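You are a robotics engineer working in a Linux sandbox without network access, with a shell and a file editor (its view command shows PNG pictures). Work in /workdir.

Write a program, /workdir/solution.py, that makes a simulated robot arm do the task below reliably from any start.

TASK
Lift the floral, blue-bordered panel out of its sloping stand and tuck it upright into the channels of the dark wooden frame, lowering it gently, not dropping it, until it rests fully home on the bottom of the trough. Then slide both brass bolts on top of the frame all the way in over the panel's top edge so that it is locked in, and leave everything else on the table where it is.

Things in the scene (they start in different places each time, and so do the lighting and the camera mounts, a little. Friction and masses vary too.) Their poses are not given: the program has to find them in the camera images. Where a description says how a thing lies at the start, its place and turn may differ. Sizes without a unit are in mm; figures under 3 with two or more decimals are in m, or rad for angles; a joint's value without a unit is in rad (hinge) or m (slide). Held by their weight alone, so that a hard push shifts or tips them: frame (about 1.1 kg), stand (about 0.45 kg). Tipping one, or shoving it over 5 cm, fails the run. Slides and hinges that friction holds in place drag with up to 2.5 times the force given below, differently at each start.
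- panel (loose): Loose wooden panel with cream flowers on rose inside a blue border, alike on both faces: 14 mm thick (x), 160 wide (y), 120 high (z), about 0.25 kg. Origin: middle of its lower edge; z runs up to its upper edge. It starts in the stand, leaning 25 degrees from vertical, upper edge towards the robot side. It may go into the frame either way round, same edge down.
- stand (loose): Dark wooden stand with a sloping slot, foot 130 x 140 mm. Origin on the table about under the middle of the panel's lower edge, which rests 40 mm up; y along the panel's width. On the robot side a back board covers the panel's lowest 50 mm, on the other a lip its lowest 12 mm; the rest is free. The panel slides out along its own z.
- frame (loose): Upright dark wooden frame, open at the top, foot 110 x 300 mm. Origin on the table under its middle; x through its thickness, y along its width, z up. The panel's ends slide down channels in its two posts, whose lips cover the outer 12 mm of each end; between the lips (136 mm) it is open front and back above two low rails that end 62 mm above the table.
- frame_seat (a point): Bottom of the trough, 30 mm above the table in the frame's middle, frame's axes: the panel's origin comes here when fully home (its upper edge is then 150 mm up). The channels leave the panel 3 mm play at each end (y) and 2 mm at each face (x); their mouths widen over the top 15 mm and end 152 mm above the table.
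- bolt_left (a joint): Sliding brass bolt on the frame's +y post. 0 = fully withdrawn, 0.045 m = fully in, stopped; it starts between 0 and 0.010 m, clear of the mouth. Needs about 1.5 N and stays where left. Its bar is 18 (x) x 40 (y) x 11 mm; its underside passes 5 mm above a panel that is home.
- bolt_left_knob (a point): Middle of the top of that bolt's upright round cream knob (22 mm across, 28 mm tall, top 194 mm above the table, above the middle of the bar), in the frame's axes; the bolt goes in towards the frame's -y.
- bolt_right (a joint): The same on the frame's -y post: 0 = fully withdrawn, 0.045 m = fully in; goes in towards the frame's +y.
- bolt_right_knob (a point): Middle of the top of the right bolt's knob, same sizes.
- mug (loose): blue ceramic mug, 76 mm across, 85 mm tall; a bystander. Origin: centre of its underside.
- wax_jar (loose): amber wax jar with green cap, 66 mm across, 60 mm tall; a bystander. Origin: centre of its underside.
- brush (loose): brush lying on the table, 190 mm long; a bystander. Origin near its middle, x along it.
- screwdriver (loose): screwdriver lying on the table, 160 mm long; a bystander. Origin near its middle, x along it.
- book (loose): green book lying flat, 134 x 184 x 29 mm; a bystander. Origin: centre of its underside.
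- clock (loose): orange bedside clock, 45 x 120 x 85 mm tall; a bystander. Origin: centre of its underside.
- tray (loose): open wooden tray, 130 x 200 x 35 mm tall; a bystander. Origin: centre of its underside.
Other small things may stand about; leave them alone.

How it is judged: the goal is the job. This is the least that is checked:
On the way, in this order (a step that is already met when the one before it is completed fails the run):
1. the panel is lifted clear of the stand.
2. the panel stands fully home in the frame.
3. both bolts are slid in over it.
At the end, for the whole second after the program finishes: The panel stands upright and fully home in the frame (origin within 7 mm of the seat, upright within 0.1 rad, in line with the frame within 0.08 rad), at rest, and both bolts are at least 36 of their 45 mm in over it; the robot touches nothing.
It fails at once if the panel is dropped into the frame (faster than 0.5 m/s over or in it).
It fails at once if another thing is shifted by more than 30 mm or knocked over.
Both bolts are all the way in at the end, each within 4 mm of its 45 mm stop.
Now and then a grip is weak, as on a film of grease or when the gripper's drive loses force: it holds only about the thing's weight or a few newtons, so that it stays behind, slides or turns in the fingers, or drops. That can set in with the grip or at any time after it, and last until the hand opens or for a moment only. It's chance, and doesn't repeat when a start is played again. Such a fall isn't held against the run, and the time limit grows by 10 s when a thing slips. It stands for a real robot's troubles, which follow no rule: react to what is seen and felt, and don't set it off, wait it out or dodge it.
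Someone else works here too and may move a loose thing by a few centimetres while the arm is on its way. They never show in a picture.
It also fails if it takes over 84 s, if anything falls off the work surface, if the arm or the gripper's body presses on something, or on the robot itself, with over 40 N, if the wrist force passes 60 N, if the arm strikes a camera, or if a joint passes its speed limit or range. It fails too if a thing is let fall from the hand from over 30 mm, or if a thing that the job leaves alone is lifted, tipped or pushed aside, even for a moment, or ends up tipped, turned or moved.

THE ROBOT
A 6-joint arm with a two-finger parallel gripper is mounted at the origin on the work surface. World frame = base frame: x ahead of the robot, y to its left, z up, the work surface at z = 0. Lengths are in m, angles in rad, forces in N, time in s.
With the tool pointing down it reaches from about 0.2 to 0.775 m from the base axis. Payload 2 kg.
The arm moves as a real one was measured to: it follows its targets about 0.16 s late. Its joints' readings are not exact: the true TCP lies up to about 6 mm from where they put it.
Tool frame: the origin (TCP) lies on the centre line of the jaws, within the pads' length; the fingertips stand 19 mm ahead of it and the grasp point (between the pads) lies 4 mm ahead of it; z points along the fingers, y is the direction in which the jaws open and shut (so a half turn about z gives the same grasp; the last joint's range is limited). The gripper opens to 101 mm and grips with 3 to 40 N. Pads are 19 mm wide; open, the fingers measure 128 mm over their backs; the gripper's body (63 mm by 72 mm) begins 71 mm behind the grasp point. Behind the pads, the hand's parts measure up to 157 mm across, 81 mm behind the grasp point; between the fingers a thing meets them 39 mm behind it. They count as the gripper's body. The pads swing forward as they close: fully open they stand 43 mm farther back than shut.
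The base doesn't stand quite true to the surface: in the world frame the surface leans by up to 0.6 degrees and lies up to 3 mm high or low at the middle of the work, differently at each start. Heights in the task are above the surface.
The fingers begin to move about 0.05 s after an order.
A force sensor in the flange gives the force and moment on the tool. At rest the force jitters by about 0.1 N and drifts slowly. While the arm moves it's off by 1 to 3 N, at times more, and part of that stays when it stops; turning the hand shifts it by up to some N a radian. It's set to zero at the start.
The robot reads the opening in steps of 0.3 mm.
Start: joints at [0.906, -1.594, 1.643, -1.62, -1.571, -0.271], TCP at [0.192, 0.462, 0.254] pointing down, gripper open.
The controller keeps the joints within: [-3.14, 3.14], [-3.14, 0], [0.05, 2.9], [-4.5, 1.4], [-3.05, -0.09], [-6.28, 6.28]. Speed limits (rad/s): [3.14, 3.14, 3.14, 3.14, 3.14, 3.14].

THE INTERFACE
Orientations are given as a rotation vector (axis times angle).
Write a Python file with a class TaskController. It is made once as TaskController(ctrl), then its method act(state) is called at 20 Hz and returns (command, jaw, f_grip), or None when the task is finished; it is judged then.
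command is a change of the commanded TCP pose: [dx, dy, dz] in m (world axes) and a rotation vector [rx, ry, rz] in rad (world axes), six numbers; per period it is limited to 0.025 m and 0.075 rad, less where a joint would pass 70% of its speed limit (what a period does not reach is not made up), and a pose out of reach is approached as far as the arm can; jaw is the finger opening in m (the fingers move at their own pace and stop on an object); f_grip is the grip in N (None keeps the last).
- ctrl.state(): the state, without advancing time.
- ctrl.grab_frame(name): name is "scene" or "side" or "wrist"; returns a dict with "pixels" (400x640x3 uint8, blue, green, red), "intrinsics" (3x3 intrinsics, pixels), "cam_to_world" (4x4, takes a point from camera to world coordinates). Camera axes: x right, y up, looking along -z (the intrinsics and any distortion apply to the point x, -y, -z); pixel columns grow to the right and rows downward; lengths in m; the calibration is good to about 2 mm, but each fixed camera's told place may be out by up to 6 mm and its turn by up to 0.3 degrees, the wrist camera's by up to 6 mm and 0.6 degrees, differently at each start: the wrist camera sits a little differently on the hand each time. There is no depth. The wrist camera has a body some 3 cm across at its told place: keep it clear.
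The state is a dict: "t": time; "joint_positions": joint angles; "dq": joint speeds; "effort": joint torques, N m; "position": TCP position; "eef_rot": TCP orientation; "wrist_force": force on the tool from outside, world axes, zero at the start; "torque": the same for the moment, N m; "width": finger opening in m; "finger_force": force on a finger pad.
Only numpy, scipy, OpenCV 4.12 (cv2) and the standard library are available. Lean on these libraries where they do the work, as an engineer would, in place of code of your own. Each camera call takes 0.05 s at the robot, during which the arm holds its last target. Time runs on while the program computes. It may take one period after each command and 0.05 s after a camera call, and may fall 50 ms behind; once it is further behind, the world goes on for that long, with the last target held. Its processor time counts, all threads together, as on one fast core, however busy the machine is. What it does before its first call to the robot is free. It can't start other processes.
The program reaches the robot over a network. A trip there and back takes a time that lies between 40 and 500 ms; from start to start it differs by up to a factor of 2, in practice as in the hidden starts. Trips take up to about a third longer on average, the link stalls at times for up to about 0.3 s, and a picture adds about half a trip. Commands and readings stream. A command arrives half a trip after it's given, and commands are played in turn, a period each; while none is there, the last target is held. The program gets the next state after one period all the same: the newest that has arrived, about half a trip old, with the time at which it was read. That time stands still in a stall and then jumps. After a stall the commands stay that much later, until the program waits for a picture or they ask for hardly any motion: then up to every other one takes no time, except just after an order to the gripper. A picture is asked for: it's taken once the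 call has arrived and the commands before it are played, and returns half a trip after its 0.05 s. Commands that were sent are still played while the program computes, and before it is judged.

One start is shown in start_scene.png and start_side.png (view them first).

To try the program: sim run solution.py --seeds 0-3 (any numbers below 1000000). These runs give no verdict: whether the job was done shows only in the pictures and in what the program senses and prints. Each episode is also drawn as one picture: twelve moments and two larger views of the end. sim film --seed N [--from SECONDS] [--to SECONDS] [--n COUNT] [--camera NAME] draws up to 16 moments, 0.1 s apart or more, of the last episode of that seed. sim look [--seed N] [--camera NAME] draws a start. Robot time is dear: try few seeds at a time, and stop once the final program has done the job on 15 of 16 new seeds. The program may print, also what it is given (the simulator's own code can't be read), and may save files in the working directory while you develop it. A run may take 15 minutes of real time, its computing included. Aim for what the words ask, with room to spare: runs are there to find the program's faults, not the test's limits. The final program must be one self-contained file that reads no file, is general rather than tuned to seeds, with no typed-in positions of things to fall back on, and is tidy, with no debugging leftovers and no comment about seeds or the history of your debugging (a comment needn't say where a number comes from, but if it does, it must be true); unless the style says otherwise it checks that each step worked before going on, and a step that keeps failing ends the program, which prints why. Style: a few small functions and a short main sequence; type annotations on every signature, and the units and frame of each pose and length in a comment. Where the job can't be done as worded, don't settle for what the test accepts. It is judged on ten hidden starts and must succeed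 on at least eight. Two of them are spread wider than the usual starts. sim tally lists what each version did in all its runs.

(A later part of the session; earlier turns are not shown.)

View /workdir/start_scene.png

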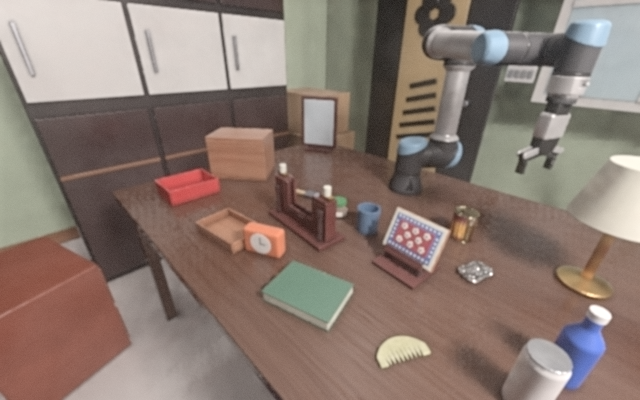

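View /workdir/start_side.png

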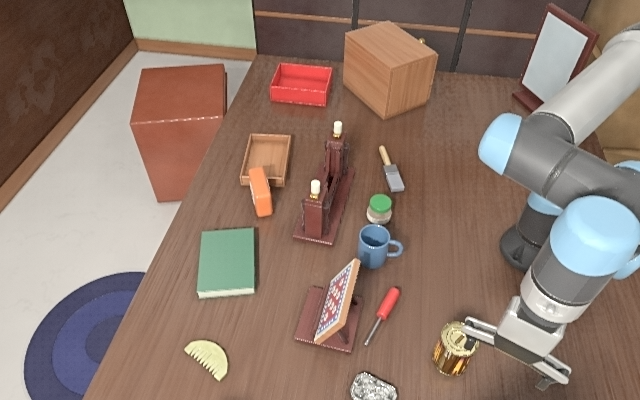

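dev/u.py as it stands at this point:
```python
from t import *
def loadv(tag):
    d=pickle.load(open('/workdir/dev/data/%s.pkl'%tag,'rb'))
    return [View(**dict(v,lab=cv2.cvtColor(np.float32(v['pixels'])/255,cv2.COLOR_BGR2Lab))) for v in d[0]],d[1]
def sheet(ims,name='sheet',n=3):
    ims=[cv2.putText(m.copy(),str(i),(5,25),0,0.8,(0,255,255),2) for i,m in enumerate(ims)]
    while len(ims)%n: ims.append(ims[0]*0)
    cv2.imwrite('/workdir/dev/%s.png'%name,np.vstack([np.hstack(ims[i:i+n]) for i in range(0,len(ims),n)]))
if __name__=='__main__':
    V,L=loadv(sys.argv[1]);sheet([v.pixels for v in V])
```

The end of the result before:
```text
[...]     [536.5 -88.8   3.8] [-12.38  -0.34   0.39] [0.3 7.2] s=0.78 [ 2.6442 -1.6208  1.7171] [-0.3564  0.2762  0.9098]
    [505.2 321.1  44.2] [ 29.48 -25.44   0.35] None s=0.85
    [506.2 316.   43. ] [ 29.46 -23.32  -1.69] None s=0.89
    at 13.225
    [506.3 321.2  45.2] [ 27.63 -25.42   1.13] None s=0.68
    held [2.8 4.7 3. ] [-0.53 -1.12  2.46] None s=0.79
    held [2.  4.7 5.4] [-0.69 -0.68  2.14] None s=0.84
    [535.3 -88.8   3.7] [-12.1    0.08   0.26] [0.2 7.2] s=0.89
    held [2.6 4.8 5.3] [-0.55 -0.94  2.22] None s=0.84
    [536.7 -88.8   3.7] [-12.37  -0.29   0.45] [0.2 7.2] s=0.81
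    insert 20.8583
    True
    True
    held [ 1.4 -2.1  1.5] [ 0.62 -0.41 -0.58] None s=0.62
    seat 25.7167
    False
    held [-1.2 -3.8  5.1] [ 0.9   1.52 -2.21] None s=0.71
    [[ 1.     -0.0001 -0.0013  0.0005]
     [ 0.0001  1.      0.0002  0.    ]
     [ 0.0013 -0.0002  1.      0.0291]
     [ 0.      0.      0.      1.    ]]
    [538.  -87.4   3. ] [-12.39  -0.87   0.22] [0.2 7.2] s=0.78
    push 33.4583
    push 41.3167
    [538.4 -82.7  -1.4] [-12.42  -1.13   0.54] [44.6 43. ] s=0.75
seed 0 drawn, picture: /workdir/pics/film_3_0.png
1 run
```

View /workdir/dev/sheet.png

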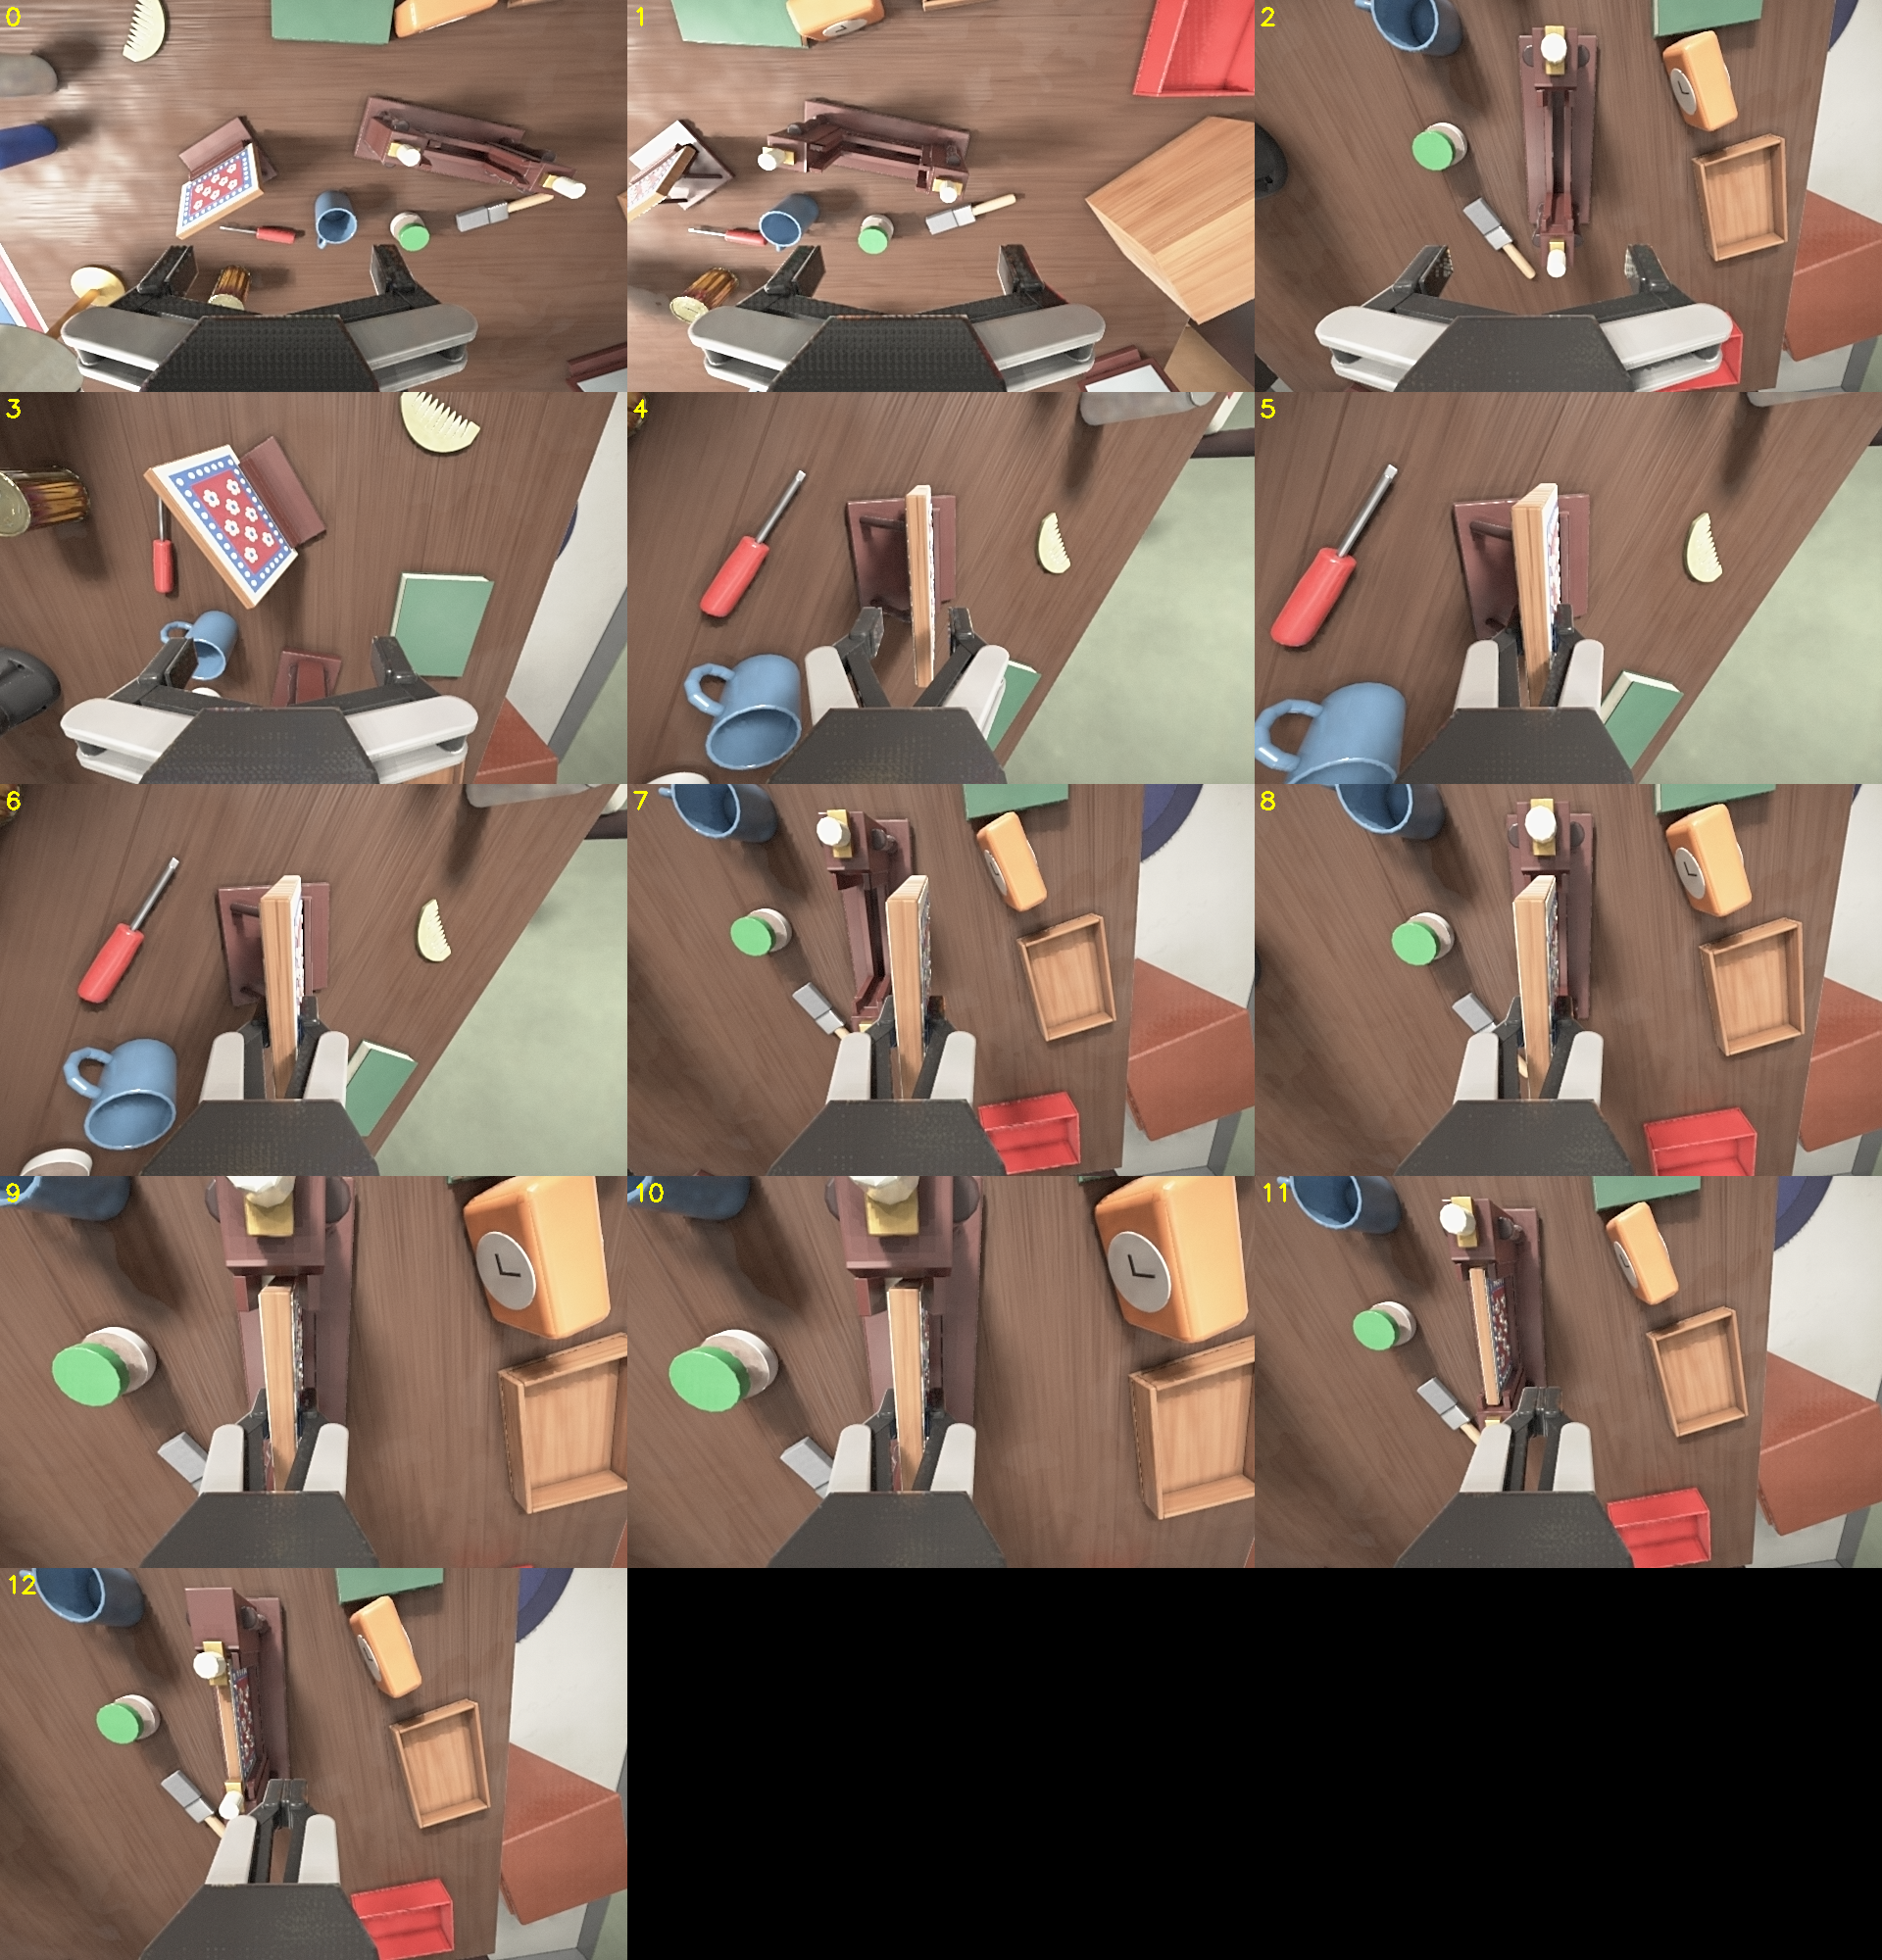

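```bash
cd /workdir/dev; cat > t3.py <<'E'
from u import *
V,L=loadv('p2')
GRASP=pose_of((0,0,.096))@pose_of(rotvec=(0,0,np.pi/2))@pose_of(rotvec=(np.pi,0,0))
ims=[]
for i in (6,8,10):
    v=V[i];h=refine([v],Fit(v.tool@np.linalg.inv(GRASP)),(.002,.005,.01,.05,.01,.01));ims.append(draw(v,[h],6)[450:2000,1420:2020])
cv2.imwrite('a.png',np.hstack(ims))
def show(a,b,k=1):
    for st,T in L[::k]:
        if a<st['t']<b: print('%.2f'%st['t'],(st['position']*1000).round(1),(T[:3,3]*1000).round(1),st['wrist_force'].round(1),st['torque'].round(2),'%.1f %.1f'%(st['width']*1000,st['finger_force']))
show(13.1,16.3,2);print();show(20.7,29,2);print();show(33.4,38.2,2);print();show(41.3,46,2)
E
python3 t3.py
```

View /workdir/dev/a.png

```text
13.17 [471.4 299.6 131.7] [471.8 299.8 131.2] [-7.3 -1.3 -0.5] [-0.36  0.88  0.04] 45.1 0.0
13.28 [471.7 299.7 131.3] [471.8 299.8 131.2] [-7.3 -1.9 -1.2] [-0.38  0.88  0.04] 45.1 0.0
13.38 [471.7 299.8 131.2] [471.8 299.8 131.2] [-7.4 -1.9 -0.8] [-0.38  0.9   0.04] 45.1 0.0
13.47 [471.7 299.8 131.2] [471.8 299.8 131.2] [-7.7 -1.9 -1. ] [-0.36  0.88  0.03] 37.8 0.0
13.57 [471.8 299.8 131.2] [471.8 299.8 131.2] [-7.9 -1.8 -0.8] [-0.37  0.9   0.03] 26.1 0.0
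13.68 [472.3 300.  131.9] [471.8 299.8 131.2] [-4.5  1.2  8.2] [ 0.78 -0.8   0.25] 13.8 18.7
13.77 [472.3 300.  132. ] [471.8 299.8 131.2] [-6.5 -0.6  3.8] [ 0.25 -0.16  0.14] 13.8 18.5
13.87 [472.3 300.  132. ] [471.8 299.8 131.2] [-6.4 -0.7  3.7] [ 0.24 -0.17  0.15] 13.8 18.6
13.97 [472.3 300.1 132. ] [471.8 299.8 131.2] [-6.5 -0.7  3.6] [ 0.26 -0.18  0.15] 13.8 18.6
14.32 [472.3 300.  132. ] [471.4 299.6 132. ] [-6.6 -0.4  3.7] [ 0.29 -0.15  0.16] 13.8 18.6
14.42 [472.3 300.  132. ] [469.8 298.8 136.2] [-6.3 -0.2  3.6] [ 0.29 -0.18  0.17] 13.8 18.6
14.53 [472.  299.8 132.2] [466.8 297.4 143.9] [-5.5 -0.4  0.4] [ 0.05 -0.02  0.06] 13.8 17.5
14.62 [470.9 299.3 133.5] [463.5 295.9 152.3] [-5.9 -1.6 -3.6] [-0.39  0.78  0.05] 13.4 17.2
14.72 [468.7 298.4 138. ] [460.2 294.3 160.8] [-6.9 -1.6 -3.8] [-0.44  1.09  0.03] 13.4 17.5
14.82 [466.  297.1 145.1] [456.8 292.7 169.3] [-7.3 -1.4 -3.2] [-0.5   1.15  0.03] 13.4 17.5
14.92 [463.  295.7 152.8] [453.6 291.2 177.6] [-6.8 -2.3 -4.6] [-0.51  1.16  0.03] 13.4 17.5
15.03 [459.6 294.  161.7] [451.2 290.1 183.8] [-7.3 -1.8 -4. ] [-0.49  1.16  0.04] 13.4 17.5
15.12 [456.6 292.6 169.4] [450.3 289.6 186.1] [-7.2 -1.  -3.3] [-0.49  1.17  0.02] 13.4 17.5
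15.22 [453.4 291.1 177.6] [450.2 289.6 186.2] [-6.8 -1.2 -3.2] [-0.5   1.17  0.02] 13.4 17.5
15.32 [451.6 290.3 182.5] [450.2 289.6 186.2] [-7.2 -1.8 -3.5] [-0.48  1.15  0.03] 13.4 17.5
15.42 [450.6 289.8 184.9] [450.2 289.6 186.2] [-7.7 -1.8 -3.5] [-0.5   1.17  0.03] 13.4 17.5
15.78 [450.  289.6 185.9] [450.2 289.6 186.4] [-6.7 -1.5 -4.2] [-0.49  1.14  0.03] 13.4 17.5
15.87 [450.  289.6 185.9] [450.2 289.6 188.7] [-6.7 -1.4 -4. ] [-0.5   1.16  0.02] 13.4 17.5
15.97 [450.  289.6 185.9] [450.2 289.6 196.9] [-6.6 -1.4 -4.2] [-0.5   1.15  0.04] 13.4 17.5
16.07 [449.9 289.5 186.8] [450.2 289.6 213. ] [-6.6 -1.8 -4.4] [-0.5   1.21  0.02] 13.4 17.5
16.17 [449.9 289.5 190.5] [450.2 289.6 235. ] [-7.  -1.8 -4.8] [-0.51  1.2   0.02] 13.4 17.5
16.27 [450.  289.5 200.7] [450.2 289.6 259.2] [-6.3 -2.  -5.2] [-0.46  1.16  0.04] 13.4 17.5

21.02 [534.5 -90.2 269.6] [534.6 -90.3 269.1] [-2.   0.7 -1.8] [-0.    0.08  0.02] 13.4 17.4
21.12 [534.5 -90.2 269.6] [534.6 -90.3 267.3] [-1.9  0.6 -2. ] [-0.01  0.07  0.02] 13.4 17.4
21.22 [534.5 -90.2 269.3] [534.6 -90.2 265.4] [-1.3  0.5 -1.4] [ 0.01  0.09 -0.01] 13.4 17.4
21.32 [534.5 -90.2 268.3] [534.6 -90.2 263.4] [-2.   0.8 -1.9] [0.02 0.1  0.  ] 13.4 17.4
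21.42 [534.5 -90.2 266.9] [534.6 -90.2 261.5] [-1.4  1.1 -1.5] [0.01 0.06 0.01] 13.4 17.4
21.52 [534.5 -90.2 264.9] [534.6 -90.2 259.5] [-2.1  1.3 -2.5] [-0.    0.07 -0.01] 13.4 17.4
21.62 [534.5 -90.2 263. ] [534.7 -90.2 257.6] [-1.5  0.3 -2.6] [-0.02  0.07  0.01] 13.4 17.4
21.72 [534.6 -90.2 261.2] [534.7 -90.2 255.6] [-1.6  0.4 -2.3] [ 0.    0.08 -0.  ] 13.4 17.4
21.82 [534.6 -90.2 259.2] [534.7 -90.2 253.7] [-0.9  1.1 -1.8] [ 0.01  0.05 -0.  ] 13.4 17.4
21.92 [534.6 -90.2 257.3] [534.7 -90.2 251.7] [-1.9  0.4 -1. ] [-0.01  0.07  0.02] 13.4 17.4
22.02 [534.6 -90.1 255.2] [534.7 -90.2 249.8] [-2.   0.6 -1.9] [-0.01  0.09  0.  ] 13.4 17.4
22.12 [534.6 -90.1 253.4] [534.7 -90.2 247.8] [-1.6  0.2 -2.2] [-0.02  0.08 -0.  ] 13.4 17.4
22.23 [534.6 -90.1 251.3] [534.7 -90.1 245.9] [-1.7  0.8 -2.5] [-0.    0.08  0.  ] 13.4 17.4
22.32 [534.6 -90.1 249.3] [534.8 -90.1 243.9] [-1.4  0.7 -2.4] [-0.03  0.06 -0.  ] 13.4 17.4
22.42 [534.6 -90.1 247.5] [534.8 -90.1 242. ] [-1.8  0.9 -2.2] [0.01 0.06 0.01] 13.4 17.4
22.52 [534.6 -90.1 245.6] [534.8 -90.1 240. ] [-1.7  1.4 -1.9] [0.02 0.08 0.  ] 13.4 17.4
22.62 [534.7 -90.1 243.6] [534.8 -90.1 238.1] [-2.3  0.1 -2. ] [-0.02  0.09  0.01] 13.4 17.4
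22.72 [534.7 -90.1 241.7] [534.8 -90.1 236.1] [-1.4  0.  -2.6] [-0.01  0.06 -0.  ] 13.4 17.4
22.82 [534.7 -90.1 239.7] [534.8 -90.1 234.2] [-1.3  1.5 -2.2] [-0.02  0.09  0.  ] 13.4 17.4
22.92 [534.7 -90.3 237.8] [534.8 -90.1 232.2] [-2.3 -1.3 -0.4] [-0.71  0.25  0.  ] 13.4 17.6
23.02 [534.7 -90.5 235.8] [534.9 -90.1 230.4] [-2.8 -3.  -0.1] [-1.03  0.29  0.02] 13.4 17.8
23.12 [534.7 -90.4 233.9] [534.9 -90.1 229.8] [-3.2 -3.4  2.7] [-1.05  0.44  0.04] 13.4 18.2
23.22 [534.9 -90.6 232.5] [534.9 -90.  228.7] [-3.5 -3.1  5.6] [-0.97  0.42  0.04] 13.4 18.9
23.32 [534.7 -90.3 230.6] [534.9 -90.  224.8] [-1.9 -1.  -2.2] [-0.68  0.21 -0.01] 13.4 17.9
23.43 [534.8 -90.3 229.5] [534.9 -90.  219.8] [-2.  -1.1 -1.5] [-0.65  0.23  0.01] 13.4 17.9
23.52 [534.8 -90.3 227.4] [535.  -90.  214.9] [-1.9 -0.9 -1.7] [-0.66  0.2   0.01] 13.4 17.9
23.62 [534.8 -90.2 223.5] [535.  -89.9 209.9] [-2.  -1.6 -2. ] [-0.67  0.22  0.01] 13.4 17.9
23.72 [534.8 -90.2 219.3] [535.  -89.9 204.9] [-2.6 -1.4 -1.3] [-0.64  0.2   0.02] 13.4 17.9
23.82 [534.9 -90.2 214. ] [535.1 -89.9 199.9] [-1.1 -1.  -1.6] [-0.64  0.2  -0.  ] 13.4 17.9
23.93 [534.9 -90.2 209.1] [535.1 -89.9 195. ] [-1.7 -1.5 -2.1] [-0.64  0.21  0.01] 13.4 17.9
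24.02 [534.9 -90.1 204.5] [535.2 -89.8 190. ] [-2.1 -1.  -2.4] [-0.68  0.2  -0.01] 13.4 17.9
24.12 [535.  -90.1 199.1] [535.2 -89.8 185. ] [-1.7 -1.  -1.9] [-0.67  0.22 -0.01] 13.4 17.9
24.23 [535.  -90.1 194.2] [535.2 -89.8 180. ] [-0.8 -1.6 -1.1] [-0.61  0.17  0.  ] 13.4 17.9
24.32 [535.  -90.  189.2] [535.3 -89.8 175.1] [-2.2 -1.9 -0.3] [-0.67  0.22  0.01] 13.4 17.9
24.42 [535.1 -90.  184.6] [535.3 -89.7 170.1] [-2.4 -1.7 -1.1] [-0.69  0.22  0.01] 13.4 17.9
24.52 [535.1 -90.  179.2] [535.3 -89.7 165.1] [-2.7 -1.5 -1.2] [-0.66  0.24  0.02] 13.4 17.9
24.62 [535.1 -90.  174.7] [535.4 -89.7 160.2] [-1.7 -0.9 -1.5] [-0.69  0.22  0.  ] 13.4 17.9
24.73 [535.2 -90.  169.3] [535.4 -89.6 155.2] [-4.  -1.2 -1.4] [-0.72  0.27  0.02] 13.4 17.9
24.82 [535.2 -89.9 164.8] [535.5 -89.6 150.2] [-2.5 -1.6 -2.3] [-0.72  0.21  0.01] 13.4 17.9
24.93 [535.3 -89.9 159.4] [535.5 -89.6 145.2] [-2.3 -1.  -1.9] [-0.67  0.22 -0.  ] 13.4 17.9
25.02 [535.3 -89.9 154.8] [535.5 -89.6 140.5] [-2.  -2.1 -1.9] [-0.72  0.22  0.02] 13.4 17.9
25.12 [535.3 -89.9 149.8] [535.5 -89.6 138. ] [-2.1 -1.6 -2.1] [-0.71  0.22  0.01] 13.4 17.9
25.22 [535.4 -89.8 144.9] [535.5 -89.6 137.8] [-2.1 -1.9 -1.2] [-0.73  0.25  0.  ] 13.4 17.9
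25.32 [535.4 -89.8 140.6] [535.5 -89.6 137.8] [-2.8 -1.  -1.6] [-0.75  0.25 -0.  ] 13.4 17.9
25.42 [535.3 -89.8 138.7] [535.5 -89.6 137.8] [-1.4 -1.3 -1.7] [-0.72  0.21  0.01] 13.4 17.9
25.77 [535.4 -89.8 137.6] [535.5 -89.6 137.7] [-2.  -1.6 -1. ] [-0.71  0.25  0.03] 13.4 17.9
25.87 [535.4 -89.8 137.6] [535.5 -89.6 137.4] [-2.3 -1.6 -1. ] [-0.71  0.26  0.03] 13.4 17.9
25.97 [535.4 -89.8 137.6] [535.5 -89.6 136.9] [-2.3 -1.6 -0.8] [-0.71  0.24  0.02] 13.4 17.9
26.07 [535.4 -89.8 137.5] [535.6 -89.5 136.4] [-1.9 -1.6 -0.8] [-0.7   0.24  0.02] 13.4 17.9
26.18 [535.4 -89.8 137.1] [535.6 -89.5 135.9] [-2.1 -1.7 -1.4] [-0.71  0.22  0.01] 13.4 17.9
26.27 [535.4 -89.8 136.7] [535.6 -89.5 135.4] [-2.5 -1.9 -1.7] [-0.72  0.22  0.01] 13.4 17.9
26.37 [535.4 -89.8 136.2] [535.6 -89.5 134.9] [-2.4 -2.2 -1.7] [-0.74  0.23  0.01] 13.4 17.9
26.47 [535.4 -89.8 135.7] [535.6 -89.5 134.4] [-2.2 -2.1 -1.6] [-0.73  0.24  0.  ] 13.4 17.9
26.57 [535.4 -89.7 135.2] [535.6 -89.5 133.9] [-2.5 -2.  -1.6] [-0.74  0.25  0.01] 13.4 17.9
26.67 [535.4 -89.8 134.7] [535.6 -89.5 133.4] [-2.5 -1.7 -1.9] [-0.74  0.25  0.01] 13.4 17.9
26.77 [535.4 -89.8 134.2] [535.6 -89.5 132.9] [-2.3 -2.3 -2.1] [-0.74  0.24  0.01] 13.4 17.9
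26.87 [535.4 -89.8 133.7] [535.6 -89.5 132.4] [-2.9 -2.2 -2. ] [-0.75  0.24  0.03] 13.4 17.9
26.92 [535.4 -89.7 133.5] [535.6 -89.5 131.9] [-2.4 -2.1 -2. ] [-0.75  0.25  0.04] 13.4 17.9
26.92 [535.4 -89.7 133.5] [535.6 -89.5 131.4] [-2.4 -2.1 -2. ] [-0.75  0.25  0.04] 13.4 17.9
27.18 [535.4 -89.7 132.4] [535.6 -89.5 130.9] [-1.9 -1.5 -2. ] [-0.73  0.22  0.01] 13.4 17.9
27.27 [535.4 -89.7 132.3] [535.6 -89.5 130.4] [-1.8 -1.5 -2. ] [-0.73  0.23  0.01] 13.4 17.9
27.38 [535.4 -89.8 132. ] [535.6 -89.5 129.9] [-1.8 -1.6 -2.1] [-0.74  0.22  0.  ] 13.4 17.9
27.47 [535.5 -89.6 131.7] [535.6 -89.5 129.4] [-1.9  0.4  0.6] [-0.22  0.2  -0.01] 13.4 18.3
27.57 [535.6 -89.5 131.4] [535.6 -89.5 128.9] [-1.5  1.4  2.3] [ 0.1   0.13 -0.01] 13.4 18.5
27.67 [535.7 -89.5 131. ] [535.6 -89.5 128.4] [-1.9  1.6  2.5] [ 0.08  0.09 -0.  ] 13.4 18.6
27.77 [535.7 -89.5 130.5] [535.6 -89.5 127.9] [-1.8  1.3  2.3] [0.06 0.05 0.02] 13.4 18.6
27.87 [535.8 -89.5 130.1] [535.6 -89.5 127.4] [-2.   1.3  2.8] [0.07 0.05 0.02] 13.4 18.6
27.97 [535.7 -89.5 129.6] [535.6 -89.5 126.9] [-2.3  1.1  2.4] [0.05 0.08 0.01] 13.4 18.6
28.07 [535.8 -89.5 129.1] [535.6 -89.5 126.4] [-1.7  1.3  2.9] [0.07 0.05 0.03] 13.4 18.6
28.18 [535.9 -89.5 128.8] [535.7 -89.5 126.8] [-2.7  2.3  9.4] [0.35 0.45 0.02] 13.4 19.5
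28.27 [536.1 -89.6 128.7] [535.8 -89.5 128.8] [-4.8  2.6 15.9] [0.55 1.17 0.04] 13.4 20.3
28.37 [536.2 -89.6 128.7] [535.8 -89.5 128.8] [-6.4  3.3 22.2] [0.83 1.81 0.02] 13.4 21.0
28.47 [536.4 -89.7 128.6] [535.8 -89.5 128.8] [-6.5  3.6 24.6] [1.02 2.03 0.03] 13.4 21.2
28.57 [536.4 -89.7 128.6] [535.8 -89.5 128.8] [-6.9  3.2 25.2] [1.   2.16 0.04] 13.4 21.4
28.97 [535.9 -89.5 128.9] [535.8 -89.5 128.8] [-1.   0.8  0.1] [-0.17 -0.04  0.02] 13.4 18.2

33.46 [566.6  56.9 200.9] [566.6  56.8 200.5] [-1.5  0.9  0.2] [0.02 0.06 0.01] -0.0 0.0
33.56 [566.6  56.8 200.6] [566.4  56.  200.5] [-1.6  0.5  0.1] [ 0.03  0.09 -0.01] -0.0 0.0
33.66 [566.6  56.8 200.5] [565.7  52.9 200.5] [-1.9  0.6 -0.2] [0.02 0.09 0.01] -0.0 0.0
33.76 [566.5  56.6 200.5] [564.9  49.1 200.5] [-1.7  1.  -0.2] [0.03 0.08 0.01] -0.0 0.0
33.86 [566.2  55.2 200.5] [564.   45.2 200.5] [-1.5  0.5  0.6] [0.03 0.09 0.01] -0.0 0.0
33.96 [565.6  52.3 200.5] [563.2  41.3 200.4] [-1.8  0.3  0.2] [ 0.02  0.08 -0.01] -0.0 0.0
34.06 [564.8  48.8 200.5] [562.3  37.4 200.4] [-0.6  2.4  0.3] [ 0.61 -0.05  0.01] -0.0 1.0
34.17 [564.   44.9 200.5] [561.5  33.5 200.4] [-1.4  2.7 -0.3] [ 0.7  -0.1   0.02] -0.0 1.1
34.26 [563.2  41.4 200.5] [560.6  29.6 200.4] [-1.1  2.1  0.1] [ 0.69 -0.1   0.02] 0.0 1.1
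34.36 [562.3  37.5 200.4] [559.8  25.7 200.4] [ 0.2  2.3 -0.4] [ 0.67 -0.14  0.02] 0.0 1.1
34.47 [561.4  33.3 200.4] [558.9  21.8 200.4] [-0.8  2.8 -0.4] [ 0.68 -0.11  0.04] 0.0 1.1
34.56 [560.6  29.7 200.4] [558.   17.9 200.4] [-2.   3.3  0.1] [ 0.69 -0.12  0.03] 0.0 1.1
34.67 [559.7  25.5 200.4] [557.2  14.1 200.3] [-0.8  3.7  0.8] [ 0.73 -0.13  0.02] 0.0 1.1
34.76 [558.9  21.9 200.3] [556.5  11.  200.3] [-0.2  2.5 -0.2] [ 0.67 -0.15  0.01] 0.0 1.1
34.86 [558.1  18.  200.3] [556.3  10.2 200.3] [-0.8  3.4 -0.8] [ 0.69 -0.17  0.01] 0.0 1.1
34.96 [557.3  14.4 200.3] [556.3  10.2 200.3] [-0.8  2.5 -1.2] [ 0.66 -0.18  0.01] 0.0 1.1
35.06 [556.7  11.9 200.3] [556.3  10.2 200.3] [-0.8  2.6 -1.2] [ 0.64 -0.16  0.02] 0.0 1.0
35.17 [556.5  10.9 200.3] [556.3  10.2 200.3] [-1.   2.8 -1.4] [ 0.64 -0.16  0.02] 0.0 1.0
35.26 [556.4  10.6 200.3] [556.3  10.2 200.3] [-1.   2.3 -1. ] [ 0.62 -0.17  0.03] 0.0 1.0
35.36 [556.4  10.5 200.3] [556.3  10.2 200.3] [-1.   2.5 -1. ] [ 0.63 -0.17  0.02] 0.0 1.0
35.46 [556.4  10.5 200.3] [556.3  10.2 200.3] [-1.2  2.7 -1. ] [ 0.62 -0.18  0.03] 0.0 1.0
35.56 [556.4  10.4 200.3] [556.3  10.2 200.3] [-1.1  2.3 -1. ] [ 0.64 -0.18  0.02] 0.0 1.0
35.66 [556.4  10.4 200.3] [556.3  10.2 200.3] [-1.   2.6 -1.1] [ 0.63 -0.17  0.03] 0.0 1.0
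35.76 [556.4  10.4 200.3] [556.3  10.  200.3] [-0.9  2.5 -1. ] [ 0.63 -0.18  0.04] 0.0 1.0
35.87 [556.4  10.4 200.3] [556.2   9.6 200.3] [-0.9  2.6 -1.1] [ 0.63 -0.19  0.02] 0.0 1.0
35.96 [556.4  10.4 200.3] [556.1   9.1 200.3] [-1.   2.6 -1. ] [ 0.63 -0.18  0.02] 0.0 1.0
36.07 [556.3  10.2 200.3] [556.    8.6 200.3] [-0.5  2.7 -0.7] [ 0.65 -0.18  0.02] 0.0 1.0
36.17 [556.2   9.8 200.3] [555.9   8.2 200.3] [-0.4  2.6 -0.4] [ 0.65 -0.19  0.03] 0.0 1.0
36.27 [556.1   9.3 200.3] [555.8   7.7 200.3] [-0.8  2.7 -0.8] [ 0.66 -0.19  0.  ] 0.0 1.0
36.36 [556.    8.9 200.3] [555.7   7.2 200.3] [-1.1  2.7 -1.2] [ 0.65 -0.16  0.02] 0.0 1.0
36.46 [555.9   8.4 200.3] [555.6   6.7 200.3] [-1.1  2.7 -0.8] [ 0.65 -0.17  0.03] 0.0 1.0
36.56 [555.8   7.9 200.3] [555.5   6.3 200.3] [-0.6  2.7 -0.9] [ 0.64 -0.17  0.02] 0.0 1.0
36.67 [555.7   7.4 200.3] [555.4   5.8 200.3] [-1.4  2.9 -1. ] [ 0.66 -0.18  0.01] 0.0 1.0
36.77 [555.6   6.9 200.3] [555.3   5.3 200.3] [-1.4  2.6 -0.9] [ 0.64 -0.15  0.01] 0.0 1.0
36.86 [555.5   6.5 200.3] [555.2   4.8 200.3] [-1.1  2.6 -0.3] [ 0.64 -0.18  0.01] 0.0 1.0
36.97 [555.4   6.  200.3] [555.1   4.4 200.3] [-0.8  2.9 -0.7] [ 0.64 -0.19  0.02] 0.0 1.0
37.07 [555.3   5.5 200.3] [555.    3.9 200.3] [-0.5  2.6 -1. ] [ 0.65 -0.2   0.01] 0.0 1.1
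37.17 [555.2   5.2 200.3] [554.9   3.4 200.3] [-0.8  3.4 -0.5] [ 0.91 -0.16  0.03] 0.0 1.4
37.26 [555.1   4.7 200.2] [554.8   2.9 200.3] [-0.7  2.9 -0. ] [ 0.89 -0.14  0.04] -0.0 1.4
37.37 [555.    4.2 200.3] [554.7   2.5 200.3] [-0.8  3.  -0.2] [ 0.89 -0.13  0.03] -0.0 1.4
37.46 [554.9   3.8 200.2] [554.6   2.4 200.3] [-0.6  2.7 -0.1] [ 0.89 -0.13  0.03] -0.0 1.4
37.57 [554.8   3.3 200.3] [554.6   2.4 200.3] [-0.7  2.7 -0.8] [ 0.89 -0.13  0.03] -0.0 1.4
37.66 [554.7   3.  200.2] [554.6   2.4 200.3] [-0.9  2.5 -0.4] [ 0.89 -0.13  0.04] -0.0 1.4
37.77 [554.7   2.8 200.3] [554.6   2.4 200.3] [-1.3  2.5 -0.4] [ 0.88 -0.12  0.03] -0.0 1.4
37.86 [554.6   2.8 200.2] [554.6   2.4 200.3] [-1.3  2.7 -0.3] [ 0.88 -0.11  0.02] -0.0 1.4
37.96 [554.6   2.8 200.2] [554.6   2.4 200.3] [-0.9  2.7 -0.3] [ 0.9  -0.11  0.02] -0.0 1.4
38.07 [554.6   2.8 200.2] [554.6   2.4 200.3] [-1.2  2.9 -0.4] [ 0.9  -0.11  0.03] -0.0 1.4
38.16 [554.6   2.8 200.2] [554.6   2.4 200.3] [-0.9  2.7 -0.4] [ 0.9  -0.12  0.02] -0.0 1.4

41.37 [ 504.6 -225.   199.6] [ 504.7 -224.9  199.4] [-1.4  0.4 -0.3] [-0.    0.07  0.  ] -0.0 0.0
41.46 [ 504.7 -225.   199.5] [ 505.1 -223.   199.4] [-1.2  0.4 -0.2] [ 0.01  0.07 -0.  ] -0.0 0.0
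41.56 [ 504.7 -225.   199.4] [ 505.9 -219.4  199.4] [-1.5  0.6  0.2] [ 0.01  0.07 -0.01] -0.0 0.0
41.66 [ 504.8 -224.3  199.4] [ 506.7 -215.6  199.4] [-1.6  0.6 -0.3] [-0.04  0.09 -0.  ] -0.0 0.0
41.76 [ 505.3 -222.2  199.4] [ 507.6 -211.8  199.4] [-1.6  0.7 -0.1] [-0.03  0.09  0.  ] -0.0 0.0
41.86 [ 505.9 -219.3  199.4] [ 508.4 -208.   199.5] [-2.9 -3.2 -0.3] [-0.9   0.31  0.  ] -0.0 1.3
41.96 [ 506.7 -215.7  199.5] [ 509.3 -204.2  199.5] [-2.7 -3.2 -0.2] [-0.88  0.35 -0.01] -0.0 1.3
42.06 [ 507.5 -211.9  199.5] [ 510.1 -200.4  199.5] [-1.9 -2.9 -1. ] [-0.92  0.35  0.01] -0.0 1.3
42.16 [ 508.3 -208.2  199.5] [ 510.9 -196.6  199.5] [-2.3 -2.9 -0.7] [-0.89  0.34 -0.01] -0.0 1.3
42.27 [ 509.3 -204.   199.5] [ 511.8 -192.8  199.5] [-2.6 -3.   0.1] [-0.91  0.34 -0.01] -0.0 1.3
42.36 [ 510.  -200.6  199.5] [ 512.6 -189.   199.5] [-2.4 -3.2 -0.5] [-0.89  0.37 -0.01] -0.0 1.3
42.47 [ 510.9 -196.4  199.5] [ 513.2 -186.   199.6] [-2.6 -3.2 -0.6] [-0.9   0.34 -0.  ] -0.0 1.3
42.56 [ 511.7 -192.9  199.6] [ 513.4 -185.2  199.6] [-3.2 -2.6 -0.1] [-0.88  0.37  0.  ] -0.0 1.3
42.66 [ 512.5 -189.4  199.6] [ 513.4 -185.2  199.6] [-1.7 -2.4 -0.7] [-0.86  0.3  -0.01] -0.0 1.3
42.76 [ 513.  -187.   199.6] [ 513.4 -185.2  199.6] [-2.2 -2.4 -0.4] [-0.85  0.3  -0.02] -0.0 1.3
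42.86 [ 513.2 -186.   199.6] [ 513.4 -185.2  199.6] [-2.2 -1.8  0.1] [-0.83  0.31 -0.01] -0.0 1.3
42.96 [ 513.3 -185.6  199.6] [ 513.4 -185.2  199.6] [-2.3 -2.3 -0.1] [-0.84  0.33 -0.01] -0.0 1.3
43.06 [ 513.3 -185.6  199.6] [ 513.4 -185.2  199.6] [-2.4 -2.3 -0. ] [-0.85  0.33 -0.01] -0.0 1.3
43.16 [ 513.3 -185.5  199.6] [ 513.4 -185.2  199.6] [-2.5 -2.2  0.1] [-0.85  0.31 -0.02] -0.0 1.3
43.26 [ 513.3 -185.5  199.6] [ 513.4 -185.2  199.6] [-2.5 -2.3  0.1] [-0.84  0.31 -0.02] -0.0 1.3
43.36 [ 513.3 -185.5  199.6] [ 513.4 -185.2  199.6] [-2.3 -2.2  0.1] [-0.85  0.33 -0.01] -0.0 1.3
43.47 [ 513.3 -185.5  199.6] [ 513.5 -185.   199.6] [-2.3 -2.1 -0.2] [-0.84  0.32 -0.  ] -0.0 1.3
43.56 [ 513.3 -185.5  199.6] [ 513.6 -184.6  199.6] [-2.3 -2.1  0.2] [-0.85  0.32 -0.01] -0.0 1.3
43.67 [ 513.3 -185.5  199.6] [ 513.7 -184.1  199.6] [-2.4 -2.5  0.2] [-0.84  0.32 -0.01] -0.0 1.3
43.76 [ 513.4 -185.3  199.6] [ 513.8 -183.6  199.6] [-2.8 -2.1  0.3] [-0.85  0.33 -0.01] -0.0 1.3
43.86 [ 513.5 -184.9  199.6] [ 513.9 -183.2  199.6] [-2.8 -2.2 -0.1] [-0.84  0.32 -0.01] -0.0 1.3
43.88 [ 513.5 -184.8  199.6] [ 514.  -182.7  199.6] [-2.4 -3.  -0.2] [-0.98  0.38 -0.01] -0.0 1.5
44.07 [ 513.7 -184.   199.6] [ 514.1 -182.2  199.6] [-2.2 -3.5 -0.4] [-0.98  0.29 -0.01] -0.0 1.4
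44.17 [ 513.7 -183.6  199.6] [ 514.2 -181.7  199.6] [-2.  -3.  -0.5] [-0.97  0.29 -0.02] -0.0 1.4
44.26 [ 513.8 -183.3  199.6] [ 514.3 -181.3  199.6] [-2.2 -3.2 -0.6] [-0.96  0.31 -0.02] -0.0 1.4
44.37 [ 513.9 -182.8  199.6] [ 514.4 -180.8  199.6] [-2.9 -3.  -0.9] [-0.96  0.3  -0.01] -0.0 1.4
44.46 [ 514.  -182.4  199.6] [ 514.5 -180.3  199.6] [-2.8 -2.7 -1. ] [-0.96  0.28 -0.01] 0.0 1.4
44.56 [ 514.1 -181.9  199.6] [ 514.6 -179.8  199.6] [-2.7 -2.8 -0.4] [-0.97  0.31 -0.01] 0.0 1.4
44.66 [ 514.2 -181.5  199.6] [ 514.7 -179.4  199.6] [-2.3 -2.9 -0.3] [-0.97  0.3  -0.01] 0.0 1.4
44.77 [ 514.3 -181.   199.6] [ 514.8 -178.9  199.6] [-2.8 -2.7 -0.5] [-0.95  0.28 -0.02] 0.0 1.4
44.86 [ 514.4 -180.5  199.6] [ 514.9 -178.4  199.6] [-2.8 -3.1 -0.2] [-0.97  0.29 -0.01] 0.0 1.4
44.97 [ 514.6 -180.   199.6] [ 515.  -178.   199.6] [-2.1 -3.  -1.1] [-0.97  0.28 -0.  ] 0.0 1.4
45.06 [ 514.6 -179.6  199.6] [ 515.1 -177.5  199.6] [-2.6 -3.5 -0.3] [-0.98  0.29  0.  ] 0.0 1.4
45.16 [ 514.7 -179.1  199.6] [ 515.1 -177.4  199.6] [-2.4 -3.5 -0.7] [-0.99  0.28 -0.01] 0.0 1.4
45.26 [ 514.9 -178.6  199.6] [ 515.1 -177.4  199.6] [-2.3 -3.3 -0.7] [-0.98  0.29  0.  ] 0.0 1.4
45.35 [ 514.9 -178.2  199.6] [ 515.1 -177.4  199.6] [-2.6 -3.2 -0.6] [-0.94  0.28  0.  ] 0.0 1.4
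45.47 [ 515.  -177.9  199.6] [ 515.1 -177.4  199.6] [-2.7 -3.4 -0.7] [-0.96  0.3  -0.  ] 0.0 1.4
45.57 [ 515.  -177.8  199.6] [ 515.1 -177.4  199.6] [-2.9 -3.4 -0.4] [-0.97  0.3   0.01] 0.0 1.4
45.66 [ 515.  -177.8  199.6] [ 515.1 -177.4  199.6] [-2.6 -3.3 -0.5] [-0.98  0.31 -0.01] 0.0 1.4
45.76 [ 515.1 -177.7  199.6] [ 515.1 -177.4  199.6] [-2.8 -3.2 -0.5] [-0.96  0.3  -0.01] 0.0 1.4
45.87 [ 515.1 -177.7  199.6] [ 515.1 -177.4  199.6] [-2.5 -3.2 -0.6] [-0.97  0.31 -0.01] 0.0 1.4
45.96 [ 515.1 -177.7  199.7] [ 515.1 -177.4  199.6] [-2.3 -3.2 -0.8] [-0.98  0.28 -0.01] 0.0 1.4
```

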